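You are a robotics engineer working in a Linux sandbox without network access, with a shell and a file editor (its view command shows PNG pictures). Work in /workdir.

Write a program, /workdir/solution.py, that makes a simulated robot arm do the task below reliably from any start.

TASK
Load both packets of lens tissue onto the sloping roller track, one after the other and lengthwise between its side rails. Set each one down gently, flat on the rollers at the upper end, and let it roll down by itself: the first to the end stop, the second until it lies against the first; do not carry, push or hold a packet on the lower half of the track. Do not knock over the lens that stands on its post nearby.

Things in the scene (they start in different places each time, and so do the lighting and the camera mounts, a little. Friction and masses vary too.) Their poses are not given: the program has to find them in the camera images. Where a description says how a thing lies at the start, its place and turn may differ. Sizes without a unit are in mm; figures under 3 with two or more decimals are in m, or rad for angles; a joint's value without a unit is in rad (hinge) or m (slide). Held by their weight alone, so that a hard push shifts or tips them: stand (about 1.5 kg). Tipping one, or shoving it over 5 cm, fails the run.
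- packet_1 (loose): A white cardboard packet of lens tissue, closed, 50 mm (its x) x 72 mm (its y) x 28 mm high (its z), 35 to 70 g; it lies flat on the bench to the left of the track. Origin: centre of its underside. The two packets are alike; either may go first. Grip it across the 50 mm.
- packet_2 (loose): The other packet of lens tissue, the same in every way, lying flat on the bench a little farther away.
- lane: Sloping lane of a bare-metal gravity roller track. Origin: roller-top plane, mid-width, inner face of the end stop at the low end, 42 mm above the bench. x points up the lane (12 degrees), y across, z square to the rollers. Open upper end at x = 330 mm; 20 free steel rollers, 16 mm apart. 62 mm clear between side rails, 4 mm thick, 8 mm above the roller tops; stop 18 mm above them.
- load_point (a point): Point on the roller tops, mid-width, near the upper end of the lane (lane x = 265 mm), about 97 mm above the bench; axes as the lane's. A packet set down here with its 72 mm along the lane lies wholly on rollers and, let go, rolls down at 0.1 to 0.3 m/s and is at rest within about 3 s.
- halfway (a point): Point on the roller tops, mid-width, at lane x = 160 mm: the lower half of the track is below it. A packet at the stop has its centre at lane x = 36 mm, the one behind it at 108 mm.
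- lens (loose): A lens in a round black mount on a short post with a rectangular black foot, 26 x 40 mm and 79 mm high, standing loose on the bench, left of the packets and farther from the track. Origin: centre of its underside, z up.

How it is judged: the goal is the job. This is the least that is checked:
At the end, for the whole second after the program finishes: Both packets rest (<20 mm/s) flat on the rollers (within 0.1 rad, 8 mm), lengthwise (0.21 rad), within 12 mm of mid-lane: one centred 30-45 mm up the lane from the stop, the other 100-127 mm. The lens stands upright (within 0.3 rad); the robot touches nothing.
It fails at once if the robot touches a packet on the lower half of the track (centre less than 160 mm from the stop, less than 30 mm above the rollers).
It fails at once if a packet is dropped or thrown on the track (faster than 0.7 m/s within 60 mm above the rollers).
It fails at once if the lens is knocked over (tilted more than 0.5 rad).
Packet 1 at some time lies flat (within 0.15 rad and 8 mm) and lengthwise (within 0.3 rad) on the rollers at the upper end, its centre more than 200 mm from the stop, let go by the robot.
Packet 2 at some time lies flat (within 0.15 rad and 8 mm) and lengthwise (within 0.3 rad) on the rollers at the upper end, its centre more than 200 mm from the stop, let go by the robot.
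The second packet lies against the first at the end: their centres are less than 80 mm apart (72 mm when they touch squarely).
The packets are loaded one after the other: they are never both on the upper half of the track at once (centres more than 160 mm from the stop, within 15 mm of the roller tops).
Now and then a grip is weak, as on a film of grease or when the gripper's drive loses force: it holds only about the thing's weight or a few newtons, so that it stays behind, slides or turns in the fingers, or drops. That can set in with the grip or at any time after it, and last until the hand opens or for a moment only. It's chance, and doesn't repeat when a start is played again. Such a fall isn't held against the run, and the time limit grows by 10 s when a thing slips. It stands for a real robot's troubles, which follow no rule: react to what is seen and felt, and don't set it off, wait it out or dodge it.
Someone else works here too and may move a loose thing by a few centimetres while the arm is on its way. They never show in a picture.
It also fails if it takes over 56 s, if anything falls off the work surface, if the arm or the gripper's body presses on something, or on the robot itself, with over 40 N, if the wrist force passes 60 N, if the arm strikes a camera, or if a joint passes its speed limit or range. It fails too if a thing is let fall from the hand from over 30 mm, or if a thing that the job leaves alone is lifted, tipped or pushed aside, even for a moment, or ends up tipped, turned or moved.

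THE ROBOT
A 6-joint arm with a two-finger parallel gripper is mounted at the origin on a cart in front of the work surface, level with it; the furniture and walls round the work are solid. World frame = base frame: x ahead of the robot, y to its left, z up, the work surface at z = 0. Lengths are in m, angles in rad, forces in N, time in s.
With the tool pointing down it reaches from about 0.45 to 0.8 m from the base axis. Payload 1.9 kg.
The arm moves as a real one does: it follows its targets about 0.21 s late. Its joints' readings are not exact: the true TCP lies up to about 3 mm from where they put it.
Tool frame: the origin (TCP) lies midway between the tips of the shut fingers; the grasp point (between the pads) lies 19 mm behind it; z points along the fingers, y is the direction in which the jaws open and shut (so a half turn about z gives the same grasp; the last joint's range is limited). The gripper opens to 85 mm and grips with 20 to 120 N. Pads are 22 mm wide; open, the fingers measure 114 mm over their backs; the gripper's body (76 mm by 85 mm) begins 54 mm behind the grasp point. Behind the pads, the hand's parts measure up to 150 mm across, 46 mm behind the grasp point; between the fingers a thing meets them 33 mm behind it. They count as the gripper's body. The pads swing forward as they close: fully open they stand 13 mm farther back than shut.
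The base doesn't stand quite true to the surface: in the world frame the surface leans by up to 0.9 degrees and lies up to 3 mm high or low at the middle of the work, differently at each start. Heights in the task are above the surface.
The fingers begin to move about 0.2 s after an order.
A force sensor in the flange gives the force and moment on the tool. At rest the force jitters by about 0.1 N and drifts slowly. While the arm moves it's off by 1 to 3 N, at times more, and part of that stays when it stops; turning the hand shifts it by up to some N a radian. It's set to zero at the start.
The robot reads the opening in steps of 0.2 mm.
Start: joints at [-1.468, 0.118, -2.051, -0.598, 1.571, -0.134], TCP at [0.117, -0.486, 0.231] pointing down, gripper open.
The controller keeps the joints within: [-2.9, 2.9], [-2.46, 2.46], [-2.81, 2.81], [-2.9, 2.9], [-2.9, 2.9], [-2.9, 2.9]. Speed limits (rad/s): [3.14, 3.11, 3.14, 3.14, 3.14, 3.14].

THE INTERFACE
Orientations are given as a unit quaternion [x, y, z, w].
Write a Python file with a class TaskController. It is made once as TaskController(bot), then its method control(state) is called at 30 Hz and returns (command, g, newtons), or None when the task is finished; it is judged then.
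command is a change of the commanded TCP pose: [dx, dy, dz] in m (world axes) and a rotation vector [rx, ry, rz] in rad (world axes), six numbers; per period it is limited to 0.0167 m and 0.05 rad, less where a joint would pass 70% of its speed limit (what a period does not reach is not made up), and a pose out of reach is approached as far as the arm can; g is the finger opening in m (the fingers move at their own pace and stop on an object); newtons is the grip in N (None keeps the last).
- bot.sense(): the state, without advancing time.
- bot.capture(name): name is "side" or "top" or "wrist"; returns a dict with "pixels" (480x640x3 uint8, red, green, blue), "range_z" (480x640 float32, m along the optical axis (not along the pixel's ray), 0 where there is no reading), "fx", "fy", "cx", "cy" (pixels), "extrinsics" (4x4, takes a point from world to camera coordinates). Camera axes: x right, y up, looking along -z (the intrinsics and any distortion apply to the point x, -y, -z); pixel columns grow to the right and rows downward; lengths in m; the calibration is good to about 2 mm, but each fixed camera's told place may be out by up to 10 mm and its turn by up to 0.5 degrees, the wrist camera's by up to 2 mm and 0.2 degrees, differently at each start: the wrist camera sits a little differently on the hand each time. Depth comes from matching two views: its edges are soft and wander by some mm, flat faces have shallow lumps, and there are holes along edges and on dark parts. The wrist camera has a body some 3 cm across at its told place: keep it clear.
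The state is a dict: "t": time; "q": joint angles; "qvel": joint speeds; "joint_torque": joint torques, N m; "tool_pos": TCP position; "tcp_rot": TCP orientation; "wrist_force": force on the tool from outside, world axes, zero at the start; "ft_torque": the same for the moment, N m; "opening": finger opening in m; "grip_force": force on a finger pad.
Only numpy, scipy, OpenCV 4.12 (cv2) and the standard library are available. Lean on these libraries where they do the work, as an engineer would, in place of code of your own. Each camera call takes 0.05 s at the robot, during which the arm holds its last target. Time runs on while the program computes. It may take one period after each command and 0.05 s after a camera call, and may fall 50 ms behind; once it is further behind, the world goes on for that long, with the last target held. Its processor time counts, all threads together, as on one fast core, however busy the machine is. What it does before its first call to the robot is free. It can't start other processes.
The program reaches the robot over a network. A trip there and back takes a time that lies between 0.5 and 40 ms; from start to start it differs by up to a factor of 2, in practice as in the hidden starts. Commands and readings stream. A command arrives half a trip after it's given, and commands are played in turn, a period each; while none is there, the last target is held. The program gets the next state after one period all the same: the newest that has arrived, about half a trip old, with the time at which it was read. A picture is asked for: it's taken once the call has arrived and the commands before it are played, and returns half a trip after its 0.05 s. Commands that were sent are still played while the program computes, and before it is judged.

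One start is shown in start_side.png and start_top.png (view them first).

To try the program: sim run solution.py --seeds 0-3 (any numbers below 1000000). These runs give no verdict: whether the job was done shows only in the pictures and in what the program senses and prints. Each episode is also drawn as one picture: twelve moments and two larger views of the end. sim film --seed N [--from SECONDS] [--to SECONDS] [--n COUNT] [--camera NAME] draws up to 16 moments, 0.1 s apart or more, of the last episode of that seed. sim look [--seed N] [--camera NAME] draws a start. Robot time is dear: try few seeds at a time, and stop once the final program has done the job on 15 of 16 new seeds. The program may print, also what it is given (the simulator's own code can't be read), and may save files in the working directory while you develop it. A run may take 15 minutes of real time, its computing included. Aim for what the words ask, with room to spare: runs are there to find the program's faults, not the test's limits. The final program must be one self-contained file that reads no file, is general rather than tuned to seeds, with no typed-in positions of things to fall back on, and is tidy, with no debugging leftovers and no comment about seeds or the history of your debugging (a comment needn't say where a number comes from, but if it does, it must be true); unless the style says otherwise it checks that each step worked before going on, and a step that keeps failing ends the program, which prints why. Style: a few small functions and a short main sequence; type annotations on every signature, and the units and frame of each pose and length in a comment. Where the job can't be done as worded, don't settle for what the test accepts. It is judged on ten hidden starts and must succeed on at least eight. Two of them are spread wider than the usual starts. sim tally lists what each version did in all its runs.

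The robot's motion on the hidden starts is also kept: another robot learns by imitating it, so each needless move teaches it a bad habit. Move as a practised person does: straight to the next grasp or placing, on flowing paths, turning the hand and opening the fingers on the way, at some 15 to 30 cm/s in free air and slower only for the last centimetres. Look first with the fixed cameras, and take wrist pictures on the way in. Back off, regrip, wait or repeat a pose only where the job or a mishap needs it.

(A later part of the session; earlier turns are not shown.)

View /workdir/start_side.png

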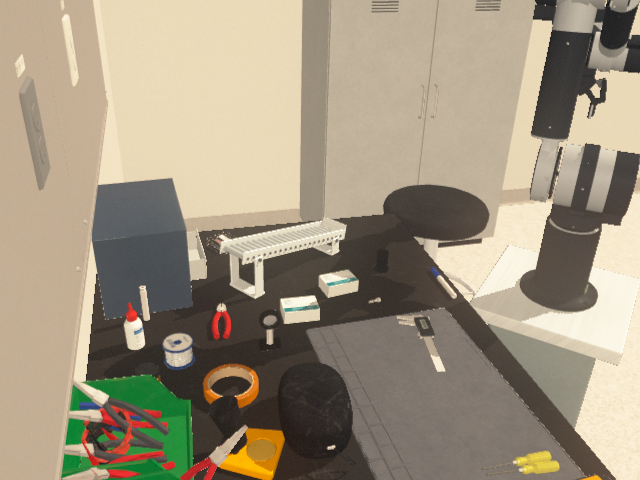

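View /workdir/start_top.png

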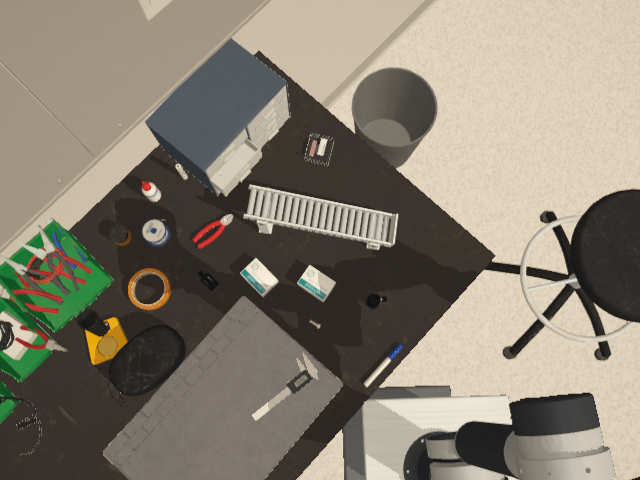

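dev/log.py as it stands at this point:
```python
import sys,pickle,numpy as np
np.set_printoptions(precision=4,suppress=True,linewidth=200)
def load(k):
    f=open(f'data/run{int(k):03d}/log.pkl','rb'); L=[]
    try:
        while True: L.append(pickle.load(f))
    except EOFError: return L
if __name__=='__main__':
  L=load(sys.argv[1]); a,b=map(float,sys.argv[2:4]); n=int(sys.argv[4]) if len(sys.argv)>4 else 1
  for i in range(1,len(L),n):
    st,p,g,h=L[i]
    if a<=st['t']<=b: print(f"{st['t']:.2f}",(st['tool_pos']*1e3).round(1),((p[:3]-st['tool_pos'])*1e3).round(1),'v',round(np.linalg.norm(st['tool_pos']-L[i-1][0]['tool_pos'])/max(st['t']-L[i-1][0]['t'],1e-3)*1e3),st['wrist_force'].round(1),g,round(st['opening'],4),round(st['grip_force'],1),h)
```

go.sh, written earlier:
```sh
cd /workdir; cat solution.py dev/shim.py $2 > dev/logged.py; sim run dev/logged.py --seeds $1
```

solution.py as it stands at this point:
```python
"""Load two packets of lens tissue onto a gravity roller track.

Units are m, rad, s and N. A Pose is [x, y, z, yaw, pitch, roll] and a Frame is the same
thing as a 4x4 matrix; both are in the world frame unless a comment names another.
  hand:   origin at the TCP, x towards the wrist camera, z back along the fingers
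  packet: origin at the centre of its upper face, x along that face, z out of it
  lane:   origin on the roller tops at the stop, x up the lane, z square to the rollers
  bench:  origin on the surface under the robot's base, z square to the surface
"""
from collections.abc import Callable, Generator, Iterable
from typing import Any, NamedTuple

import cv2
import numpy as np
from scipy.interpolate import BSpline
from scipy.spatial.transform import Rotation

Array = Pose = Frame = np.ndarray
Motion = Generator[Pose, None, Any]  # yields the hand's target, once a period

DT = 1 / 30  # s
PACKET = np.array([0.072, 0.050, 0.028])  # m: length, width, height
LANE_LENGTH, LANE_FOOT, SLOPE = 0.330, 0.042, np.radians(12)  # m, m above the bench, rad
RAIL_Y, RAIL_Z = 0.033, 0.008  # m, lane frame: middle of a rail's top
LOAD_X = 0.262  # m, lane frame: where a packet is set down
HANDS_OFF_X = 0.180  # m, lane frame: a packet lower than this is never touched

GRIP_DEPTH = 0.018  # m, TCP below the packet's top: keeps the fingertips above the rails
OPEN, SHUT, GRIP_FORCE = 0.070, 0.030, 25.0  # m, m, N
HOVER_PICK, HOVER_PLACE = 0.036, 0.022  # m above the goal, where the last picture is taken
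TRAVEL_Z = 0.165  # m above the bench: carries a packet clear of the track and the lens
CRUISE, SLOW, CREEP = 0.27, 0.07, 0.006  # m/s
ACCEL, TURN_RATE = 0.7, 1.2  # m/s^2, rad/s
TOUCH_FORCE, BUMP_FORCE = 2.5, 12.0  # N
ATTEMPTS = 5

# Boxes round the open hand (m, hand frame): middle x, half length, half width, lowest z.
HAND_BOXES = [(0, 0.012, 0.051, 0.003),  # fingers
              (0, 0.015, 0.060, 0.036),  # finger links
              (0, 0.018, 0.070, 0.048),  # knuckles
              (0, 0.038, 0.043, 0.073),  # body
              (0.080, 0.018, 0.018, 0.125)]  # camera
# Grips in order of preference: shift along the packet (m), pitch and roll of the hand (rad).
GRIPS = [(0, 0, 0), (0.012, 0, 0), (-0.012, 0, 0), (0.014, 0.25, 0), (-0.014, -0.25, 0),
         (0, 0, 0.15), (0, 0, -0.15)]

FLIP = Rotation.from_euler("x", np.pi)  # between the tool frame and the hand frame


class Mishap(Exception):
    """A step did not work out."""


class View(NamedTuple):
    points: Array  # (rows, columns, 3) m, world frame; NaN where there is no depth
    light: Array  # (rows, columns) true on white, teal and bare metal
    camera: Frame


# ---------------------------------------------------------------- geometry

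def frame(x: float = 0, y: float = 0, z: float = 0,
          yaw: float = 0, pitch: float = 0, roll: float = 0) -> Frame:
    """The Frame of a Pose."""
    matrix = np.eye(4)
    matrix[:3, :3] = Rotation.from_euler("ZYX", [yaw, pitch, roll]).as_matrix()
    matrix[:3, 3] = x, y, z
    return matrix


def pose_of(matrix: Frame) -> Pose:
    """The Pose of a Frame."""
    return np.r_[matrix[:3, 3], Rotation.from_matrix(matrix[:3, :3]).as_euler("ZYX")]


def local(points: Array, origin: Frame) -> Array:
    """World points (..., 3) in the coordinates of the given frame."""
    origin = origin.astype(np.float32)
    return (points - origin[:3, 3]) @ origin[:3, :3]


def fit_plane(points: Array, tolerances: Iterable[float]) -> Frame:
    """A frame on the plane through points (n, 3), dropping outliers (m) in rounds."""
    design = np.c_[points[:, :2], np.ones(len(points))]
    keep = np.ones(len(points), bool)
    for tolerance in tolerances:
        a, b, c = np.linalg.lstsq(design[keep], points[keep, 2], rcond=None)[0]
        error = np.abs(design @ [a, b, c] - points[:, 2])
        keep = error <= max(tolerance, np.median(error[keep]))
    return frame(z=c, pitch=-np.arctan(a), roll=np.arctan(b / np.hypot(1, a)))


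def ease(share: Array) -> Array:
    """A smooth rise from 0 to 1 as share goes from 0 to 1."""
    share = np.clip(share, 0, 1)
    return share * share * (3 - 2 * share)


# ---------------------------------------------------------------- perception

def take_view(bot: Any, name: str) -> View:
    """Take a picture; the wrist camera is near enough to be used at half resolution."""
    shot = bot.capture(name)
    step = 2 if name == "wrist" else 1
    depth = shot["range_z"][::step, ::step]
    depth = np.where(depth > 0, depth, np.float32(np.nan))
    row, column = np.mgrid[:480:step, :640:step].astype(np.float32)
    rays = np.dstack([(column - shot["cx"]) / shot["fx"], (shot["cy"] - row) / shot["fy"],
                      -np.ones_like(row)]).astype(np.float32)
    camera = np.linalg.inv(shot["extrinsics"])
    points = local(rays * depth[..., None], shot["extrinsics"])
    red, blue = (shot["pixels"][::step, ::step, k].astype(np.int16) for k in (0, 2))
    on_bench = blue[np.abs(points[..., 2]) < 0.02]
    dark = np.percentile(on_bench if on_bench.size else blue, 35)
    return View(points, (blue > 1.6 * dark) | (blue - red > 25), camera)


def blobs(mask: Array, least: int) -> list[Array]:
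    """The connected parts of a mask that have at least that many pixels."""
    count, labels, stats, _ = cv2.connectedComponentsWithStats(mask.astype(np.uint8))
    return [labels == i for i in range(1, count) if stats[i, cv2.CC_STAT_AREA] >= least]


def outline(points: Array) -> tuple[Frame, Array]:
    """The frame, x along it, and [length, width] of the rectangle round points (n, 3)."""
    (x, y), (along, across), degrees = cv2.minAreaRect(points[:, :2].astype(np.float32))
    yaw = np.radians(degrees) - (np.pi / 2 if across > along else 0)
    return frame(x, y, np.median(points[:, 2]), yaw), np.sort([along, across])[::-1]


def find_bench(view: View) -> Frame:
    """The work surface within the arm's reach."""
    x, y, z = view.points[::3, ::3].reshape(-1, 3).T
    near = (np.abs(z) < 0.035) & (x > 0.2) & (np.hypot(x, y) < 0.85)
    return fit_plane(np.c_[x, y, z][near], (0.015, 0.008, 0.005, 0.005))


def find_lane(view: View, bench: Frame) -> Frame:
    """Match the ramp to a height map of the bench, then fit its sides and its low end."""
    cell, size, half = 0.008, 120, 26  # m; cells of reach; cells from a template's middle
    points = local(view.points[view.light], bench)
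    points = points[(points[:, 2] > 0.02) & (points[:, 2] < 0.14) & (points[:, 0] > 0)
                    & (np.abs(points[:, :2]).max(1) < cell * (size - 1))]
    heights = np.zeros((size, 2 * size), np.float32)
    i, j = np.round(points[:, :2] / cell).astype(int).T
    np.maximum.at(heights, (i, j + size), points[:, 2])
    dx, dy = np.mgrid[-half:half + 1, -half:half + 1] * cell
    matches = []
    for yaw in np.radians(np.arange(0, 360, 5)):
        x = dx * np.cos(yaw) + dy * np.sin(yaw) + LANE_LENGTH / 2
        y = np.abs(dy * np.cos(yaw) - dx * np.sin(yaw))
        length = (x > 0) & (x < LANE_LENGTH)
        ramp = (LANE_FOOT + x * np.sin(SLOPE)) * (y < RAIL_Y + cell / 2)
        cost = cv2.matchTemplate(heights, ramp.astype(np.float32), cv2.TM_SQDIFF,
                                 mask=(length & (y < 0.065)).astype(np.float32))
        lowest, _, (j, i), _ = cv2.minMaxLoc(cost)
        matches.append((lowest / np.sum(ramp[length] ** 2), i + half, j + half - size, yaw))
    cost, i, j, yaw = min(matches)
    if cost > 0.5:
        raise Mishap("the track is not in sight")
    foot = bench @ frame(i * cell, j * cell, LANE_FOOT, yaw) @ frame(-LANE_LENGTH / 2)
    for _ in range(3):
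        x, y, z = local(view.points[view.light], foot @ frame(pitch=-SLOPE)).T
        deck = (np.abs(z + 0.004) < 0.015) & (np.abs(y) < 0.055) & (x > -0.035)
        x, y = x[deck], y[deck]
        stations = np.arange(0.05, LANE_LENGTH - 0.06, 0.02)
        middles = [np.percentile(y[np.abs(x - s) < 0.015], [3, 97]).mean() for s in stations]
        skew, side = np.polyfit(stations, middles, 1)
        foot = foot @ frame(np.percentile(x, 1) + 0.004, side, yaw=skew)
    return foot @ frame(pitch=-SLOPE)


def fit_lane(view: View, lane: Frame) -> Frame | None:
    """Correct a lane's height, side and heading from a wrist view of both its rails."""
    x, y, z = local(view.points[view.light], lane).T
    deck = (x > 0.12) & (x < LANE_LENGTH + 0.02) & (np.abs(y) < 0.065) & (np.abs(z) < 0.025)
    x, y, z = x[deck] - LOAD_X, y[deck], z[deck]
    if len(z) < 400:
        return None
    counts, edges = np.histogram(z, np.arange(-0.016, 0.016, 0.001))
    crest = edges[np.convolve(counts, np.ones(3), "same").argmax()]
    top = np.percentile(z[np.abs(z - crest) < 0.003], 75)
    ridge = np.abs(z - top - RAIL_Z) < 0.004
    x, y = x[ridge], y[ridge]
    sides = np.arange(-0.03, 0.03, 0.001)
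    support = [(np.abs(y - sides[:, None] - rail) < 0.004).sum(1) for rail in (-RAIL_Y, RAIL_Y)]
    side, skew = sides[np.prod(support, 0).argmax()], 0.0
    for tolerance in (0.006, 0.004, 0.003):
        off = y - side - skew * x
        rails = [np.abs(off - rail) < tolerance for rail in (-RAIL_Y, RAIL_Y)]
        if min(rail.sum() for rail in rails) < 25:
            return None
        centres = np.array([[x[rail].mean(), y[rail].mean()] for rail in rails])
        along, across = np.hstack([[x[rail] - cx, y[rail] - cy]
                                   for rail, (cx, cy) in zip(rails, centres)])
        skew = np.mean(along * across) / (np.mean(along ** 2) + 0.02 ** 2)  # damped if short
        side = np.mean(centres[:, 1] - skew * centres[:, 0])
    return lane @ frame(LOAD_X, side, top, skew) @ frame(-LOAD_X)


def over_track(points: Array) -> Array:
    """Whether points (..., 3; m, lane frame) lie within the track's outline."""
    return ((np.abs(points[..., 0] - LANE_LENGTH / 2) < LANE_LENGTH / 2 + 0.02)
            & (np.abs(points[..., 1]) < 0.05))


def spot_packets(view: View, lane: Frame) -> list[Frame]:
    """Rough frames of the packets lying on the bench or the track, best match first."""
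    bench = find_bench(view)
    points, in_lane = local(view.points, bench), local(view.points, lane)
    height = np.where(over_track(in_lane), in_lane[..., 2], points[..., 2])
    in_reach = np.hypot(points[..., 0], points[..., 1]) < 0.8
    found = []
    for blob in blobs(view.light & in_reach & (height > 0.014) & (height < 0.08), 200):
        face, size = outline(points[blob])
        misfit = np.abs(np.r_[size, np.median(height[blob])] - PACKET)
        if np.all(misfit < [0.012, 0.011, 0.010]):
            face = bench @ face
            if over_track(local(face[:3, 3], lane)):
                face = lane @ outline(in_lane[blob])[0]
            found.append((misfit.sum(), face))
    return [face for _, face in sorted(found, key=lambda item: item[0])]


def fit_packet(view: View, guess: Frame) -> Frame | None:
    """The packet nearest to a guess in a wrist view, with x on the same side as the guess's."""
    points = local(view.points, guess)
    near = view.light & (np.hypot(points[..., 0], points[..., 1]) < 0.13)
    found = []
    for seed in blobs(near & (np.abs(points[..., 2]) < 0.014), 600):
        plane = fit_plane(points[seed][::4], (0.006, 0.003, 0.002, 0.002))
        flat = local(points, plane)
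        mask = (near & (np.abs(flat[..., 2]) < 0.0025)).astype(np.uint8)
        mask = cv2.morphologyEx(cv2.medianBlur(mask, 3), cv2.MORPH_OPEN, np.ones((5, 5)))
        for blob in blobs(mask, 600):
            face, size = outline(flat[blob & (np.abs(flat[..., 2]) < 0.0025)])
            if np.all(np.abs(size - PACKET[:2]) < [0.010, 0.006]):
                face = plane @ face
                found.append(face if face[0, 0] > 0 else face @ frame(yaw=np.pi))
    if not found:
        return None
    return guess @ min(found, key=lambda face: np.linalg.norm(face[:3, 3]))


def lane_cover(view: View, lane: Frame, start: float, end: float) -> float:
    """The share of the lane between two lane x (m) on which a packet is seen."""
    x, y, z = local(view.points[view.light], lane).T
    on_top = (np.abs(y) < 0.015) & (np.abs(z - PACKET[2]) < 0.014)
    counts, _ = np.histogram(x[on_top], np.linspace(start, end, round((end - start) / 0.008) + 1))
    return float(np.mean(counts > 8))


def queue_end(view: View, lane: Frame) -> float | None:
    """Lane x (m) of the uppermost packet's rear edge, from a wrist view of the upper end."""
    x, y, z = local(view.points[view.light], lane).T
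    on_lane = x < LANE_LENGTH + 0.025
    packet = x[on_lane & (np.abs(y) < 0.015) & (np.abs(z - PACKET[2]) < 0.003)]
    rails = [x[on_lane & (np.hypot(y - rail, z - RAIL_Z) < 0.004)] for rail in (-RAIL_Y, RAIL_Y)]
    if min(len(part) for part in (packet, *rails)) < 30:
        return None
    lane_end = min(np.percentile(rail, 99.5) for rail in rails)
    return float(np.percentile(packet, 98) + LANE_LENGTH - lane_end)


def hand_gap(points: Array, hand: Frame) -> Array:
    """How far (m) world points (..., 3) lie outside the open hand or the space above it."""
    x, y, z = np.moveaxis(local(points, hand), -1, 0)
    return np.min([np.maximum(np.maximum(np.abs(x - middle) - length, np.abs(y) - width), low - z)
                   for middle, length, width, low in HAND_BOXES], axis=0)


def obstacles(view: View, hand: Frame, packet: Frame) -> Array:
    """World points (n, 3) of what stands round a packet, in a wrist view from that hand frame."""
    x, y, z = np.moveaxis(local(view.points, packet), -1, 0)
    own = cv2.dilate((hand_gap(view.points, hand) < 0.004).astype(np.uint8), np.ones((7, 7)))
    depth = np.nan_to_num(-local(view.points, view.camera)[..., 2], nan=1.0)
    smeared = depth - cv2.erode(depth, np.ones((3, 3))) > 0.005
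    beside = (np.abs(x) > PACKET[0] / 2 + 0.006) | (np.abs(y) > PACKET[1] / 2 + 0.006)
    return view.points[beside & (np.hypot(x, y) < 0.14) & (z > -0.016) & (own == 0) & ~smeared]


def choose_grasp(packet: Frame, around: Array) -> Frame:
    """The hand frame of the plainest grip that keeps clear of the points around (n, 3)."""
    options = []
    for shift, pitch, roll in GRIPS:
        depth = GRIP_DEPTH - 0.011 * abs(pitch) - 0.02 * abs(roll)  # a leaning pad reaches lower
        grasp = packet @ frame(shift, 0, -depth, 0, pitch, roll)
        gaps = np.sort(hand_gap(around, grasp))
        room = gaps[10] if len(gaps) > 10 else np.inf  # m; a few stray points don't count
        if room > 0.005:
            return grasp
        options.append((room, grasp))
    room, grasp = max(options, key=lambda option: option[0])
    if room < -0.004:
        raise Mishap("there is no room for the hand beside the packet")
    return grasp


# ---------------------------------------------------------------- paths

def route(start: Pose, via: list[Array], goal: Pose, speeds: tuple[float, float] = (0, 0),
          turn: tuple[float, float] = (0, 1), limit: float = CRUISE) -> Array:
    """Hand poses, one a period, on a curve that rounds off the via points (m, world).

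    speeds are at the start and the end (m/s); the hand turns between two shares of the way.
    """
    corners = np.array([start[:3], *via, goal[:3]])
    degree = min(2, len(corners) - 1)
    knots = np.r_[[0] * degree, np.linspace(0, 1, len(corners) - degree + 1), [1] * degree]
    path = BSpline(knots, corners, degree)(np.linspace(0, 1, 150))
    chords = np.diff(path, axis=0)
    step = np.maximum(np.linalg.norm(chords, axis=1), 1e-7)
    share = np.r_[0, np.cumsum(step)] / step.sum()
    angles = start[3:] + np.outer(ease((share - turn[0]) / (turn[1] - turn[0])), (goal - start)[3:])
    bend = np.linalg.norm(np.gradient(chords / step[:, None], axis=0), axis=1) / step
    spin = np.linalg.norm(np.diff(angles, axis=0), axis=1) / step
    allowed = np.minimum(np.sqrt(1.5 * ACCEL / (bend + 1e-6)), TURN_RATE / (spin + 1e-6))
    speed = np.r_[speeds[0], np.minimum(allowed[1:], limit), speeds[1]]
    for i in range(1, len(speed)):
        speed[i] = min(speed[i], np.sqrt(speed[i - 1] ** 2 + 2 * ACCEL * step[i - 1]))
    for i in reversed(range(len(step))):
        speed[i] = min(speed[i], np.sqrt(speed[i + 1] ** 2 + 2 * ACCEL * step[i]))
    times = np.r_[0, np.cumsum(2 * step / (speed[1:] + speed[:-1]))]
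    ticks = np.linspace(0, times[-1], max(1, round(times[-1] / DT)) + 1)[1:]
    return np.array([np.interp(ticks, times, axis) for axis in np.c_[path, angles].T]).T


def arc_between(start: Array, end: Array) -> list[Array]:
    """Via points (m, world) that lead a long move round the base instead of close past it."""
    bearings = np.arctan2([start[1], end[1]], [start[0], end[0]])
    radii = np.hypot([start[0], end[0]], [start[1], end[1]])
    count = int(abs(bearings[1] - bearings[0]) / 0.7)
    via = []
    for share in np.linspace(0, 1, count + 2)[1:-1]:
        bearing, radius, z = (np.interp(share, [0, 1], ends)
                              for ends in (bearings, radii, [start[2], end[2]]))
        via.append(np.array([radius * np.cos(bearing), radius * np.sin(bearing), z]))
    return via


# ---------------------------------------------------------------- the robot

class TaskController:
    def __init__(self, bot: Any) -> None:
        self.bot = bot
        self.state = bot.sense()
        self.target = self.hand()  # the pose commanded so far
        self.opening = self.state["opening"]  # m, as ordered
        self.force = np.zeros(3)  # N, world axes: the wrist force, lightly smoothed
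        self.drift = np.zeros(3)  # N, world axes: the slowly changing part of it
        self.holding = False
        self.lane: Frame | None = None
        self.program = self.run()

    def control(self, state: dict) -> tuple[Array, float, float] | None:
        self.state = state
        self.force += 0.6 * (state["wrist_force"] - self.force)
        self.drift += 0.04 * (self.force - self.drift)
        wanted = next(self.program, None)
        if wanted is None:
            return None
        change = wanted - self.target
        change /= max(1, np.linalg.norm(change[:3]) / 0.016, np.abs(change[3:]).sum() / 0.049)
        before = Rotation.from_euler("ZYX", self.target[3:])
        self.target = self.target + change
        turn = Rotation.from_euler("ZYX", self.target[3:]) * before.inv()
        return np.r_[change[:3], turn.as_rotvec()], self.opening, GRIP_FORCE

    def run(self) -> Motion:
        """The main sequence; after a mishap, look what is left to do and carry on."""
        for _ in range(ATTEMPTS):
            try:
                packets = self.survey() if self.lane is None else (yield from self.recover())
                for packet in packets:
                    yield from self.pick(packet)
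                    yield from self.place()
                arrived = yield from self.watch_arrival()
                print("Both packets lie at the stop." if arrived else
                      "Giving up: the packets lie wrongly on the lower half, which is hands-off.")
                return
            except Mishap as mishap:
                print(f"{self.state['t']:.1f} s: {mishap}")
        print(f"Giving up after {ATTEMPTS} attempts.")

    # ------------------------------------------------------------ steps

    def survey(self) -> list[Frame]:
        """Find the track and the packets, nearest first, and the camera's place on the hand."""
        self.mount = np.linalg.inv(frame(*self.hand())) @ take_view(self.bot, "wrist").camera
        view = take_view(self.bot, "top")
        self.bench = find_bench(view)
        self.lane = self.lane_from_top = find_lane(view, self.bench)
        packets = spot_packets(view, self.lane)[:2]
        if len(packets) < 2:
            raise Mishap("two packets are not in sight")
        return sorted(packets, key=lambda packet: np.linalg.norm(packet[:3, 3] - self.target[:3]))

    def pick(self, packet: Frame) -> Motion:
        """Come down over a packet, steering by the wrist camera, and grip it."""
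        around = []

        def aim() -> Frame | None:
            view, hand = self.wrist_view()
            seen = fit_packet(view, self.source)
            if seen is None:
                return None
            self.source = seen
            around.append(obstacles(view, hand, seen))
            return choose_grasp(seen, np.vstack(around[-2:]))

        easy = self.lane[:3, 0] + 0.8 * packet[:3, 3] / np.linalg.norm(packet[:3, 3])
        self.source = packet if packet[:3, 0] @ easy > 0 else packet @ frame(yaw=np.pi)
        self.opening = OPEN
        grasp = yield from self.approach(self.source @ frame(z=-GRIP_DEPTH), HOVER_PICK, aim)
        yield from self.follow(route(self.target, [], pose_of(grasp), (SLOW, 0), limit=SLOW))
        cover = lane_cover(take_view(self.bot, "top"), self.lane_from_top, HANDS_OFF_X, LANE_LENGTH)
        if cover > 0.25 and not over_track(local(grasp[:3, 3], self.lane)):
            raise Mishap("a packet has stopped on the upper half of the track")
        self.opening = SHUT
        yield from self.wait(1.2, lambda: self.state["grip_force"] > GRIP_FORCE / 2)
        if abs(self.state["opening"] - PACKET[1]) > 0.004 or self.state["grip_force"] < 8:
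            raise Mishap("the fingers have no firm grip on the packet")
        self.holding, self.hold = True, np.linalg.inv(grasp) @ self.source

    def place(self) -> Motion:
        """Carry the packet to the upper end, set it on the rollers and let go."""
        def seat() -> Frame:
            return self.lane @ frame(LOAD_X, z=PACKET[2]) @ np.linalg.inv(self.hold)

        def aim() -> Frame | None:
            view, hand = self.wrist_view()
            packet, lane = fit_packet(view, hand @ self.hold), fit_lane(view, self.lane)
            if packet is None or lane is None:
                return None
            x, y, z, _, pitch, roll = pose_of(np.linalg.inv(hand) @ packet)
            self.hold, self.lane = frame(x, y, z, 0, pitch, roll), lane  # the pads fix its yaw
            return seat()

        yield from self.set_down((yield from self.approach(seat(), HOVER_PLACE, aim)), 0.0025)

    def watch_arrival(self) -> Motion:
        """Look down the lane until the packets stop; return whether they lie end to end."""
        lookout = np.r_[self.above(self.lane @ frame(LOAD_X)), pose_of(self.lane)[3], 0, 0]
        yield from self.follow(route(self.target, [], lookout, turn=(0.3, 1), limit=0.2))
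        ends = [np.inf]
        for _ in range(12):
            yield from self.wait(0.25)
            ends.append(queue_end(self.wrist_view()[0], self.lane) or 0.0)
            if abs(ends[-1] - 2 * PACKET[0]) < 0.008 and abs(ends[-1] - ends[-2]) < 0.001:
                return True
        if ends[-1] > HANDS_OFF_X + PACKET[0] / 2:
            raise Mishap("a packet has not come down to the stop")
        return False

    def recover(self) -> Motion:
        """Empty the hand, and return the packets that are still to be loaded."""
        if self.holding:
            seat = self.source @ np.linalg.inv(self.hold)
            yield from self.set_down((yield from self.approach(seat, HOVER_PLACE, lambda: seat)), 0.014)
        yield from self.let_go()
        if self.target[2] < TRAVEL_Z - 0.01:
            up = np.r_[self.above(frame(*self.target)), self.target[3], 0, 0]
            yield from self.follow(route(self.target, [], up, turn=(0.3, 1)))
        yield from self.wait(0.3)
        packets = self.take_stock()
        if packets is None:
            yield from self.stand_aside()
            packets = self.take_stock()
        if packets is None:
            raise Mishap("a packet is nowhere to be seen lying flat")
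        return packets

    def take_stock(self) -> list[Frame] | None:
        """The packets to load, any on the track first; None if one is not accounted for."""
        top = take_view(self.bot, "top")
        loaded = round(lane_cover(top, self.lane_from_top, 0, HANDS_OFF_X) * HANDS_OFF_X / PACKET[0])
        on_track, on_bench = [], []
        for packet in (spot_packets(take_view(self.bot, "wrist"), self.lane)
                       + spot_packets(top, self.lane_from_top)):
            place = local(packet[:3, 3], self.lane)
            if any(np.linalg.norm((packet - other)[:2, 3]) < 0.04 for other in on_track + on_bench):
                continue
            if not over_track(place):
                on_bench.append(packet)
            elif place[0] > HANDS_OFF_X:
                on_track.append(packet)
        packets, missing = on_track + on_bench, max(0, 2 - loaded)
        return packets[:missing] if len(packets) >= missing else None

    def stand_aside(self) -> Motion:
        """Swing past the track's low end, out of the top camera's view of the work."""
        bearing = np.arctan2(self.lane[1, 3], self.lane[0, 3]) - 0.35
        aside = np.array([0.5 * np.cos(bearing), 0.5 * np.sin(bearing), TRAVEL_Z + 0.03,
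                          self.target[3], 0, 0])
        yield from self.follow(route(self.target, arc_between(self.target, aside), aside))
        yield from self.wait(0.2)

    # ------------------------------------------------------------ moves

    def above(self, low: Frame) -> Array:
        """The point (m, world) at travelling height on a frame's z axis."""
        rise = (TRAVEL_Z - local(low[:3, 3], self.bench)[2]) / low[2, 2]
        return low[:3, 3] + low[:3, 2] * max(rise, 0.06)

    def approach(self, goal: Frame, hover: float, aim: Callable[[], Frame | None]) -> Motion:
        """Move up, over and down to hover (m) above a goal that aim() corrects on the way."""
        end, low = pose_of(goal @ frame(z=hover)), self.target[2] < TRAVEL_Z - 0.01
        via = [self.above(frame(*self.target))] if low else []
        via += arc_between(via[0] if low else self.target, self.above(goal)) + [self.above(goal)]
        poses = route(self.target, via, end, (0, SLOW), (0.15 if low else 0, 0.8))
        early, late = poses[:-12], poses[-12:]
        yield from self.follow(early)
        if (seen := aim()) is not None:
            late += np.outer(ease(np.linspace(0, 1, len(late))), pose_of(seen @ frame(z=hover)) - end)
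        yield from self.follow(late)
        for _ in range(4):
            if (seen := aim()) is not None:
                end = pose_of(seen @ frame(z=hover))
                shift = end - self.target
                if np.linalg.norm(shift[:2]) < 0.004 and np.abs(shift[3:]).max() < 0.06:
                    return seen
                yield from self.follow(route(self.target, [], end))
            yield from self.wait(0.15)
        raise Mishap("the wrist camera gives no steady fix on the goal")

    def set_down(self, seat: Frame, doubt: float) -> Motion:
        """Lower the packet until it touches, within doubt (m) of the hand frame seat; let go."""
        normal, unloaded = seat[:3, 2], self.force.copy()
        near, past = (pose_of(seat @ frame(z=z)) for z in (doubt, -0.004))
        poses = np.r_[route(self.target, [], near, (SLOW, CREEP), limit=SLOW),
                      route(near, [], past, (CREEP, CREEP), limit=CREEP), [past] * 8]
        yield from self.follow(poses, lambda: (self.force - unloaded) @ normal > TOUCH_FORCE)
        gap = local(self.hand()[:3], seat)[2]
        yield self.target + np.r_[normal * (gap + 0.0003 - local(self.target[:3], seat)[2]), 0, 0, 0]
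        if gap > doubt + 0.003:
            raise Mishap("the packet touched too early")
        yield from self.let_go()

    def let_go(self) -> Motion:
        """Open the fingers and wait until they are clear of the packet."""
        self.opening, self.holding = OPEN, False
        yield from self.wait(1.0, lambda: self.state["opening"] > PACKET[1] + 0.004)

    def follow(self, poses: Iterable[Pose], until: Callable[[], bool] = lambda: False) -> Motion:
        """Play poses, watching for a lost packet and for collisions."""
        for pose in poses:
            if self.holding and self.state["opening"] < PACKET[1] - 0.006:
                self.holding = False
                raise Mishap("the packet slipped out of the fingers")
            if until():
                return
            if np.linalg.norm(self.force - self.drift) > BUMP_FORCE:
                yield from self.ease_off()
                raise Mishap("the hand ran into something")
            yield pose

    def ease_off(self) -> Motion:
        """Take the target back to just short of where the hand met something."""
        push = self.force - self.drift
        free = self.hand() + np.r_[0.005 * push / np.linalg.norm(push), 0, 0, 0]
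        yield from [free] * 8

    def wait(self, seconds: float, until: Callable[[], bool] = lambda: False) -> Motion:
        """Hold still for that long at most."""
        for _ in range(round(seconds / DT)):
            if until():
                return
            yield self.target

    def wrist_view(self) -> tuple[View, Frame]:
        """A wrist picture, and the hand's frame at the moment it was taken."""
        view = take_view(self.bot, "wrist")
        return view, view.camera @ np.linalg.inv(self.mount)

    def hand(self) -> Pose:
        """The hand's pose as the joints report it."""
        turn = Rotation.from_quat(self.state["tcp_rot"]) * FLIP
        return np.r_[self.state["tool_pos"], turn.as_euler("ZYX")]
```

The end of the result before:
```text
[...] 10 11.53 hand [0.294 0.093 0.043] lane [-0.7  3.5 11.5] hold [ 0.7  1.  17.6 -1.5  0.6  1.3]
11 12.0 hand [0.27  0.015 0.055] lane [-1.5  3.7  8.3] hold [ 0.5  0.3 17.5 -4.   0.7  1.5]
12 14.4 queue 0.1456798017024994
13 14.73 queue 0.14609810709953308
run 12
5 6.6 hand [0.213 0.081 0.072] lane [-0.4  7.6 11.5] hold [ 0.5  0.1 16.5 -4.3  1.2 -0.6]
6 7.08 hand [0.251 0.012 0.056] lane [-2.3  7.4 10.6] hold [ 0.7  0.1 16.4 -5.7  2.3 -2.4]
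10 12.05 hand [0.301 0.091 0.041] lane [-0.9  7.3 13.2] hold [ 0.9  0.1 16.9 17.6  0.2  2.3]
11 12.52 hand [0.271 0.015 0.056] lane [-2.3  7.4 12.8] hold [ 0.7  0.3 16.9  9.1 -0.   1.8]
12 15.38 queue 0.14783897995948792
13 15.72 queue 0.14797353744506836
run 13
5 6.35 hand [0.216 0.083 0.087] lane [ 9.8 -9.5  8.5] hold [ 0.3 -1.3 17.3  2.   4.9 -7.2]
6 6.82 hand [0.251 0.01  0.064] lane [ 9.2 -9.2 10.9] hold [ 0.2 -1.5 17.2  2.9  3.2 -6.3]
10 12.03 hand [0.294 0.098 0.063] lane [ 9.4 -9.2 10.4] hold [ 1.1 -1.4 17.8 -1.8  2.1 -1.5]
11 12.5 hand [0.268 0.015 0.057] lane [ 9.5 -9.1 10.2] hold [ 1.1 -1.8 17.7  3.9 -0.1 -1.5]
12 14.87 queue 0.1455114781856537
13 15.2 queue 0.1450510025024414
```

```bash
cd /workdir; cat > dev/kin.py <<'E'
import sys; sys.path.insert(0,'dev'); from log import *
from scipy.spatial.transform import Rotation as R
from scipy.optimize import least_squares
S=[l[0] for k in range(1,14) for l in load(k)[::7]]
q=np.array([s['q'] for s in S]); p=np.array([s['tool_pos'] for s in S]); Z=R.from_quat([s['tcp_rot'] for s in S]).apply([0,0,1])
def fk(x,q,Z):
    a=q[:,1]; b=a-q[:,2]; c=b+q[:,3]
    r=x[0]+x[1]*np.sin(a)+x[2]*np.sin(b)+x[3]*np.sin(c)+x[7]*np.cos(b); z=x[4]+x[1]*np.cos(a)+x[2]*np.cos(b)+x[3]*np.cos(c)-x[7]*np.sin(b)
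    return np.c_[r*np.cos(q[:,0])-x[5]*np.sin(q[:,0]),r*np.sin(q[:,0])+x[5]*np.cos(q[:,0]),z]+x[6]*Z
f=least_squares(lambda x:(fk(x,q,Z)-p).ravel(),[0,.4,.3,.2,.3,.06,.3,0]); x=f.x; print(x,np.abs(f.fun).max()); print(q.min(0),q.max(0))
for z in (.01,.046,.1,.165):
  for r in (.40,.37,.35,.33,.31):
    w=np.array([np.sqrt(r*r-x[5]**2)-x[3]-x[0],z+x[6]-x[4]])
    def ik(w):
        e=np.arccos(np.clip((w@w-x[1]**2-x[2]**2)/(2*x[1]*x[2]),-1,1)); a=np.arctan2(w[0],w[1])-np.arctan2(x[2]*np.sin(e),x[1]+x[2]*np.cos(e)); return np.array([a,-e,np.pi/2-a-e])
    print(z,r,ik(w).round(2),'rate at .27 m/s up',((ik(w+[0,1e-4])-ik(w))*2700/3.14).round(2))
E
python3 dev/kin.py
```

```text
[0.     0.357  0.2902 0.2138 0.2636 0.0668 0.2235 0.    ] 3.3306690738754696e-16
[-1.468   0.0038 -2.5432 -1.7348  1.5055 -1.8447] [ 0.6063  0.8292 -1.591  -0.4914  1.8373  0.2074]
0.01 0.4 [ 0.79 -2.61 -1.83] rate at .27 m/s up [-0.46 -0.05  0.41]
0.01 0.37 [ 0.85 -2.71 -1.99] rate at .27 m/s up [-0.53 -0.06  0.47]
0.01 0.35 [ 0.92 -2.78 -2.13] rate at .27 m/s up [-0.58 -0.07  0.51]
0.01 0.33 [ 1.03 -2.86 -2.32] rate at .27 m/s up [-0.63 -0.09  0.54]
0.01 0.31 [ 1.22 -2.94 -2.58] rate at .27 m/s up [-0.63 -0.12  0.51]
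0.046 0.4 [ 0.6  -2.61 -1.64] rate at .27 m/s up [-0.48  0.01  0.49]
0.046 0.37 [ 0.62 -2.72 -1.77] rate at .27 m/s up [-0.58  0.01  0.59]
0.046 0.35 [ 0.66 -2.79 -1.88] rate at .27 m/s up [-0.67  0.01  0.69]
0.046 0.33 [ 0.73 -2.87 -2.03] rate at .27 m/s up [-0.81  0.02  0.83]
0.046 0.31 [ 0.87 -2.96 -2.26] rate at .27 m/s up [-1.02  0.03  1.05]
0.1 0.4 [ 0.3  -2.58 -1.31] rate at .27 m/s up [-0.44  0.09  0.53]
0.1 0.37 [ 0.27 -2.68 -1.37] rate at .27 m/s up [-0.53  0.11  0.64]
0.1 0.35 [ 0.24 -2.75 -1.42] rate at .27 m/s up [-0.62  0.13  0.75]
0.1 0.33 [ 0.22 -2.81 -1.46] rate at .27 m/s up [-0.74  0.15  0.9 ]
0.1 0.31 [ 0.2  -2.88 -1.51] rate at .27 m/s up [-0.93  0.19  1.12]
0.165 0.4 [ 0.02 -2.48 -0.93] rate at .27 m/s up [-0.31  0.17  0.48]
0.165 0.37 [-0.07 -2.56 -0.92] rate at .27 m/s up [-0.35  0.19  0.54]
0.165 0.35 [-0.14 -2.62 -0.91] rate at .27 m/s up [-0.38  0.21  0.58]
0.165 0.33 [-0.21 -2.66 -0.88] rate at .27 m/s up [-0.41  0.23  0.63]
0.165 0.31 [-0.3  -2.71 -0.84] rate at .27 m/s up [-0.43  0.25  0.68]
```

```bash
cd /workdir; python3 - <<'E'
s=open('solution.py').read()
def rep(a,b):
    global s
    assert s.count(a)==1,(s.count(a),a); s=s.replace(a,b)
rep("TOUCH_FORCE, BUMP_FORCE = 2.5, 12.0  # N\n","""TOUCH_FORCE, BUMP_FORCE = 2.5, 15.0  # N at the wrist
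WEAK_GRIP, NO_GRIP = 9.0, 1.0  # N on a pad
WRIST_Z, WRIST_RADIUS = 0.22, 0.36  # m: the wrist in the hand frame; its nearest to the base axis
""")
rep("ATTEMPTS = 5","ATTEMPTS = 6")
rep("keeps clear of the points around (n, 3).","is in reach and clear of the points (n, 3).")
rep('''        if room > 0.005:
''','''        room = min(room, np.hypot(*(grasp @ frame(z=WRIST_Z))[:2, 3]) - WRIST_RADIUS)
        if room > 0.005:
''')
rep("top = np.percentile(z[np.abs(z - crest) < 0.003], 75)","top = np.percentile(z[np.abs(z - crest) < 0.003], 90)")
s=s[:s.index("class TaskController")]+'''class TaskController:
    def __init__(self, bot: Any) -> None:
        self.bot = bot
        self.state = bot.sense()
        self.target = self.hand()  # the hand's pose as commanded so far
        self.opening = self.state["opening"]  # m, as ordered
        self.force = np.zeros(3)  # N, world axes: the wrist force, lightly smoothed
        self.drift = np.zeros(3)  # N, world axes: the slowly changing part of it
        self.mount = np.eye(4)  # the wrist camera in the hand frame
        self.bench = np.eye(4)
        self.lane: Frame | None = None  # as last measured
        self.lane_from_top: Frame | None = None  # as the top camera sees it
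        self.source = np.eye(4)  # where the packet in work lay
        self.hold: Frame | None = None  # that packet in the hand frame, while it is held
        self.turning_back = False
        self.program = self.run()

    def control(self, state: dict) -> tuple[Array, float, float] | None:
        """Advance the program by one period and turn its target into a command."""
        self.state = state
        self.force += 0.6 * (state["wrist_force"] - self.force)
        self.drift += 0.04 * (self.force - self.drift)
        wanted = next(self.program, None)
        if wanted is None:
            return None
        change = wanted - self.target
        change /= max(1, np.linalg.norm(change[:3]) / 0.012, np.linalg.norm(change[3:]) / 0.045)
        before = Rotation.from_euler("ZYX", self.target[3:])
        self.target = self.target + change
        turn = Rotation.from_euler("ZYX", self.target[3:]) * before.inv()
        return np.r_[change[:3], turn.as_rotvec()], self.opening, GRIP_FORCE

    def run(self) -> Motion:
        """The main sequence; after a mishap, look what is left to do and carry on."""
        for _ in range(ATTEMPTS):
            try:
                packets = self.survey() if self.lane is None else (yield from self.recover())
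                for packet in packets:
                    yield from self.pick(packet)
                    yield from self.place()
                arrived = yield from self.watch_arrival()
                print("Both packets lie at the stop." if arrived else
                      "Giving up: the packets lie wrongly on the lower half, which is hands-off.")
                return
            except Mishap as mishap:
                print(f"{self.state['t']:.1f} s: {mishap}")
        print(f"Giving up after {ATTEMPTS} attempts.")

    # ------------------------------------------------------------ steps

    def survey(self) -> list[Frame]:
        """Find the track and the packets, nearest first, and the camera's place on the hand."""
        self.mount = np.linalg.inv(frame(*self.hand())) @ take_view(self.bot, "wrist").camera
        view = take_view(self.bot, "top")
        self.bench = find_bench(view)
        self.lane = self.lane_from_top = find_lane(view, self.bench)
        packets = spot_packets(view, self.lane)[:2]
        if len(packets) < 2:
            raise Mishap("two packets are not in sight")
        return sorted(packets, key=lambda packet: np.linalg.norm(packet[:3, 3] - self.target[:3]))

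    def pick(self, packet: Frame) -> Motion:
        """Come down over a packet, steering by the wrist camera, and grip it."""
        around = []

        def aim() -> Frame | None:
            view, hand = self.wrist_view()
            seen = fit_packet(view, self.source)
            if seen is None:
                return None
            self.source = seen
            around.append(obstacles(view, hand, seen))
            return choose_grasp(seen, np.vstack(around[-2:]))

        heading = self.lane[:3, 0] + 0.8 * packet[:3, 3] / np.linalg.norm(packet[:3, 3])
        self.source = packet if packet[:3, 0] @ heading > 0 else packet @ frame(yaw=np.pi)
        self.opening = OPEN
        grasp = yield from self.approach(self.source @ frame(z=-GRIP_DEPTH), HOVER_PICK, aim)
        yield from self.follow(route(self.target, [], pose_of(grasp), (SLOW, 0), limit=SLOW))
        cover = lane_cover(take_view(self.bot, "top"), self.lane_from_top, HANDS_OFF_X, LANE_LENGTH)
        if cover > 0.25 and not over_track(local(grasp[:3, 3], self.lane)):
            raise Mishap("a packet has stopped on the upper half of the track")
        self.opening = SHUT
        yield from self.wait(1.2, lambda: self.state["grip_force"] > WEAK_GRIP)
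        yield from self.wait(0.1)
        if abs(self.state["opening"] - PACKET[1]) > 0.004 or self.state["grip_force"] < WEAK_GRIP:
            raise Mishap("the fingers have no firm grip on the packet")
        self.hold, self.turning_back = np.linalg.inv(grasp) @ self.source, False

    def place(self) -> Motion:
        """Carry the packet to the upper end, set it on the rollers and let go."""
        def seat() -> Frame:
            return self.lane @ frame(LOAD_X, z=PACKET[2]) @ np.linalg.inv(self.hold)

        def aim() -> Frame | None:
            view, hand = self.wrist_view()
            packet, lane = fit_packet(view, hand @ self.hold), fit_lane(view, self.lane)
            if packet is None or lane is None:
                return None
            x, y, z, _, pitch, roll = pose_of(np.linalg.inv(hand) @ packet)
            self.hold, self.lane = frame(x, y, z, 0, pitch, roll), lane  # the pads fix its yaw
            return seat()

        def seated() -> bool:
            return local(self.hand()[:3], seat())[2] < 0.004

        yield from self.approach(seat(), HOVER_PLACE, aim)
        yield from self.touch_down(seat(), 0.002)
        if not seated():  # it has met a rail, or slid down in the fingers
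            aim()
        if not seated():
            raise Mishap("the packet did not get down to the rollers")
        yield from self.let_go()

    def watch_arrival(self) -> Motion:
        """Look down the lane until the packets stop; return whether they lie end to end."""
        lookout = np.r_[self.above(self.lane @ frame(LOAD_X)), pose_of(self.lane)[3], 0, 0]
        yield from self.follow(route(self.target, [], lookout, turn=(0.3, 1), limit=0.2))
        ends = [np.inf]
        for _ in range(12):
            yield from self.wait(0.25)
            ends.append(queue_end(self.wrist_view()[0], self.lane) or 0.0)
            if abs(ends[-1] - 2 * PACKET[0]) < 0.008 and abs(ends[-1] - ends[-2]) < 0.001:
                return True
        if ends[-1] > HANDS_OFF_X + PACKET[0] / 2:
            raise Mishap("a packet has stopped on the upper half of the track")
        return False

    # ------------------------------------------------------------ after a mishap

    def recover(self) -> Motion:
        """Empty and lift the hand; return the packets that are still to be loaded."""
        if self.hold is not None:
            yield from self.put_back()
        yield from self.let_go()
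        if self.target[2] < TRAVEL_Z - 0.01:
            up = np.r_[self.above(frame(*self.target)), self.target[3], 0, 0]
            yield from self.follow(route(self.target, [], up, turn=(0.3, 1)))
        yield from self.wait(0.4)
        if np.linalg.norm((self.target - self.hand())[:3]) > 0.004:  # a command was cut short
            self.target = self.hand()
        packets = self.take_stock()
        if packets is None:
            yield from self.stand_aside()
            packets = self.take_stock()
        if packets is None:
            raise Mishap("a packet is nowhere to be seen lying flat")
        return packets

    def put_back(self) -> Motion:
        """Set the held packet down where it came from; it may have slid in the fingers."""
        self.turning_back = True
        seat = self.source @ np.linalg.inv(self.hold)
        hover = pose_of(seat @ frame(z=HOVER_PICK))
        via = [np.r_[hover[:2], max(hover[2], self.target[2])]]
        if self.near_track():
            via = [self.above(frame(*self.target)), self.above(seat)]
        yield from self.follow(route(self.target, via, hover, (0, SLOW), (0, 0.8)))
        yield from self.touch_down(seat, 0.012)

    def take_stock(self) -> list[Frame] | None:
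        """The packets to load, any on the track first; None if one is not accounted for."""
        top = take_view(self.bot, "top")
        row = HANDS_OFF_X * lane_cover(top, self.lane_from_top, 0, HANDS_OFF_X)
        missing = max(0, 2 - round(row / PACKET[0]))
        on_track, on_bench = [], []
        for packet in (spot_packets(self.wrist_view()[0], self.lane)
                       + spot_packets(top, self.lane_from_top)):
            if any(np.linalg.norm((packet - other)[:2, 3]) < 0.04 for other in on_track + on_bench):
                continue
            place = local(packet[:3, 3], self.lane)
            if not over_track(place):
                on_bench.append(packet)
            elif place[0] > HANDS_OFF_X:
                on_track.append(packet)
        packets = on_track + on_bench
        return packets[:missing] if len(packets) >= missing else None

    def stand_aside(self) -> Motion:
        """Swing past the track's low end, out of the top camera's view of the work."""
        bearing = np.arctan2(self.lane[1, 3], self.lane[0, 3]) - 0.2
        aside = np.array([0.5 * np.cos(bearing), 0.5 * np.sin(bearing), TRAVEL_Z + 0.02,
                          bearing + 0.8, 0, 0])
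        yield from self.follow(route(self.target, arc_between(self.target, aside), aside))
        yield from self.wait(0.2)

    # ------------------------------------------------------------ moves

    def approach(self, goal: Frame, hover: float, aim: Callable[[], Frame | None]) -> Motion:
        """Move up, over and down to hover (m) above a goal; return it as aim() has corrected it."""
        end, low = pose_of(goal @ frame(z=hover)), self.target[2] < TRAVEL_Z - 0.01
        via = [self.above(frame(*self.target))] if low else []
        via += arc_between(via[0] if low else self.target, self.above(goal)) + [self.above(goal)]
        poses = route(self.target, via, end, (0, SLOW), (0.15 if low else 0, 0.8))
        early, late = poses[:-12], poses[-12:]
        yield from self.follow(early)
        if (seen := aim()) is not None:
            shift = pose_of(seen @ frame(z=hover)) - end
            late += np.outer(ease(np.linspace(0, 1, len(late))), shift)
        yield from self.follow(late)
        for _ in range(4):
            if (seen := aim()) is not None:
                end = pose_of(seen @ frame(z=hover))
                shift = end - self.target
                if np.linalg.norm(shift[:2]) < 0.004 and np.abs(shift[3:]).max() < 0.07:
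                    return seen
                yield from self.follow(route(self.target, [], end))
            yield from self.follow([self.target] * 5)
        raise Mishap("the wrist camera gives no steady fix on the goal")

    def touch_down(self, seat: Frame, doubt: float) -> Motion:
        """Lower the packet until it touches, creeping from doubt (m) above the hand frame seat."""
        normal, unloaded = seat[:3, 2], self.force.copy()
        near, past = (pose_of(seat @ frame(z=z)) for z in (doubt, -0.0025))
        poses = np.r_[route(self.target, [], near, (SLOW, CREEP), limit=SLOW),
                      route(near, [], past, (CREEP, CREEP), limit=CREEP), [past] * 6]
        yield from self.follow(poses, lambda: (self.force - unloaded) @ normal > TOUCH_FORCE)
        lead = (self.hand() - self.target)[:3] @ normal
        yield self.target + np.r_[(lead + 0.0003) * normal, 0, 0, 0]

    def let_go(self) -> Motion:
        """Open the fingers and wait until they are clear of the packet."""
        self.opening, self.hold = OPEN, None
        yield from self.wait(1.0, lambda: self.state["opening"] > PACKET[1] + 0.004)

    def follow(self, poses: Iterable[Pose], until: Callable[[], bool] = lambda: False) -> Motion:
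        """Play poses, watching the grip and the wrist force."""
        for pose in poses:
            if self.hold is not None:
                yield from self.check_grip()
            if until():
                return
            push = self.force - self.drift
            if np.linalg.norm(push) > BUMP_FORCE:
                yield from [self.hand() + np.r_[0.005 * push / np.linalg.norm(push), 0, 0, 0]] * 8
                raise Mishap("the hand ran into something")
            yield pose

    def check_grip(self) -> Motion:
        """Stop short of a packet that has fallen; don't take a weak grip across the rails."""
        if self.state["grip_force"] < NO_GRIP or self.state["opening"] < PACKET[1] - 0.005:
            self.opening, self.hold = OPEN, None
            clear = self.target.copy()
            clear[2] = max(clear[2], self.hand()[2] + 0.015)
            yield from [clear] * 5
            raise Mishap("the packet slipped out of the fingers")
        if self.state["grip_force"] < WEAK_GRIP and not (self.turning_back or self.near_track()):
            raise Mishap("the grip has gone weak")

    def wait(self, seconds: float, until: Callable[[], bool] = lambda: False) -> Motion:
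        """Hold still for that long at most."""
        for _ in range(round(seconds / DT)):
            if until():
                return
            yield self.target

    # ------------------------------------------------------------ where things are

    def above(self, low: Frame) -> Array:
        """The point (m, world) at travelling height on a frame's z axis."""
        rise = (TRAVEL_Z - local(low[:3, 3], self.bench)[2]) / low[2, 2]
        return low[:3, 3] + low[:3, 2] * max(rise, 0.06)

    def near_track(self) -> bool:
        """Whether a packet at the hand's target would be over a rail, or nearly."""
        return abs(local(self.target[:3], self.lane)[1]) < 0.085

    def wrist_view(self) -> tuple[View, Frame]:
        """A wrist picture, and the hand's frame at the moment it was taken."""
        view = take_view(self.bot, "wrist")
        return view, view.camera @ np.linalg.inv(self.mount)

    def hand(self) -> Pose:
        """The hand's pose as the joints report it."""
        turn = Rotation.from_quat(self.state["tcp_rot"]) * FLIP
        return np.r_[self.state["tool_pos"], turn.as_euler("ZYX")]
'''
open('solution.py','w').write(s)
s=open('dev/shim.py').read()
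s=s.replace("s.holding","(s.hold is not None)")
s=s[:s.index("    def set_down")]+'''    def touch_down(s,seat,doubt):
        f0=s.force.copy()
        yield from super().touch_down(seat,doubt)
        print(f"  {s.state['t']:.2f} touch gap {local(s.hand()[:3],seat)[2]*1e3:.1f} force {(s.force-f0)@seat[:3,2]:.1f} grip {s.state['grip_force']:.1f}")
    def take_stock(s):
        r=super().take_stock(); print('  stock',s.state['t'],None if r is None else [pose_of(p).round(3) for p in r]); return r
'''
open('dev/shim.py','w').write(s)
E
cat > dev/t_rec.py <<'E'
_T2=TaskController; _fp=fit_packet
class TaskController(_T2):
    n=0; weak=None; t0=0
    def control(s,st):
        if s.weak and st['t']>s.weak and s.hold is not None: st=dict(st,grip_force=6.0)
        return super().control(st)
    def place(s):
        s.n+=1; print('  place',s.n,s.state['t'])
        s.weak=s.state['t']+0.6 if s.n==1 else None
        yield from super().place()
    def approach(s,goal,hover,aim):
        g=yield from super().approach(goal,hover,aim)
        if s.n==2 and s.hold is not None: s.hold=frame(z=0.006)@s.hold   # believes it sits 6 mm higher than it does
        return g
    def pick(s,p):
        if s.n==2: p=p@frame(0.025,0.03,0,0.3)   # stale position, as if moved
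        yield from super().pick(p)
E
sh dev/go.sh 6 dev/t_rec.py
```

```text
seed 6: ran (27.52 s, 0.21 s of it while the program computed)
  peaks (forces smoothed over 0.04 s; joint_speed as a share of its limit): {'wrist_N': 13.7, 'joint_speed': 0.41}
  printed:
    log /workdir/data/run014
      3.73 aim pick shift [-4.3  1.7  7.3] [-1.5  0.   0. ] hold  
      4.19 aim pick shift [0.3 0.1 0.4] [ 0.8 -0.3 -0.4] hold  
      place 1 5.35
    6.0 s: the grip has gone weak
      9.02 touch gap 1.1 force 3.8 grip 6.0
      stock 10.6167 [array([0.412, 0.234, 0.032, 0.579, 0.011, 0.013]), array([ 0.431,  0.372,  0.033,  1.404, -0.003,  0.017])]
      11.07 aim pick shift [1.3 0.9 0.1] [ 1.4 -0.7 -0.1] hold  
      11.54 aim pick shift [-0.5  0.2  0.4] [-2.5  0.2  0.2] hold  
      place 2 12.7
      13.90 aim place shift [-7.7 -1.5  3.3] [ 0.8 -0.5  0.3] hold [ 1.4 -0.8 17.5] [ 0.5 -0.4]
      14.37 aim place shift [ 1.1 -0.5  0.1] [ 0.1  0.1 -0.1] hold [ 1.8 -0.7 17.5] [ 0.4 -0.3]
      15.03 touch gap 6.0 force 8.5 grip 27.3
      16.33 aim pick shift [ 27.9 -31.   -0.4] [-17.3   0.4  -0.3] hold  
      16.79 aim pick shift [0.3 0.6 0.2] [-0.   0.2 -0. ] hold  
      place 3 17.95
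    18.1 s: the grip has gone weak
    18.6 s: the packet slipped out of the fingers
      stock 20.0167 [array([4.340e-01, 3.680e-01, 3.200e-02, 1.415e+00, 1.000e-03, 1.800e-02])]
      20.48 aim pick shift [0.6 2.7 0.2] [ 0.6  0.  -0.5] hold  
      20.93 aim pick shift [-0.3  0.2  0.2] [-0.9  0.1  0.1] hold  
      place 4 22.1
      23.03 aim place shift [-1.7 -0.6  0.1] [0.1 0.  0.1] hold [ 0.6 -1.  17.6] [-0.  -0.1]
      23.50 aim place shift [ 0.4 -0.   0.1] [-0.1 -0.   0. ] hold [ 0.6 -1.  17.5] [-0.  -0.1]
      24.73 touch gap 0.0 force 4.2 grip 27.8
    Both packets lie at the stop.
seed 6 drawn, picture: /workdir/pics/film_30_6.png
1 run
```

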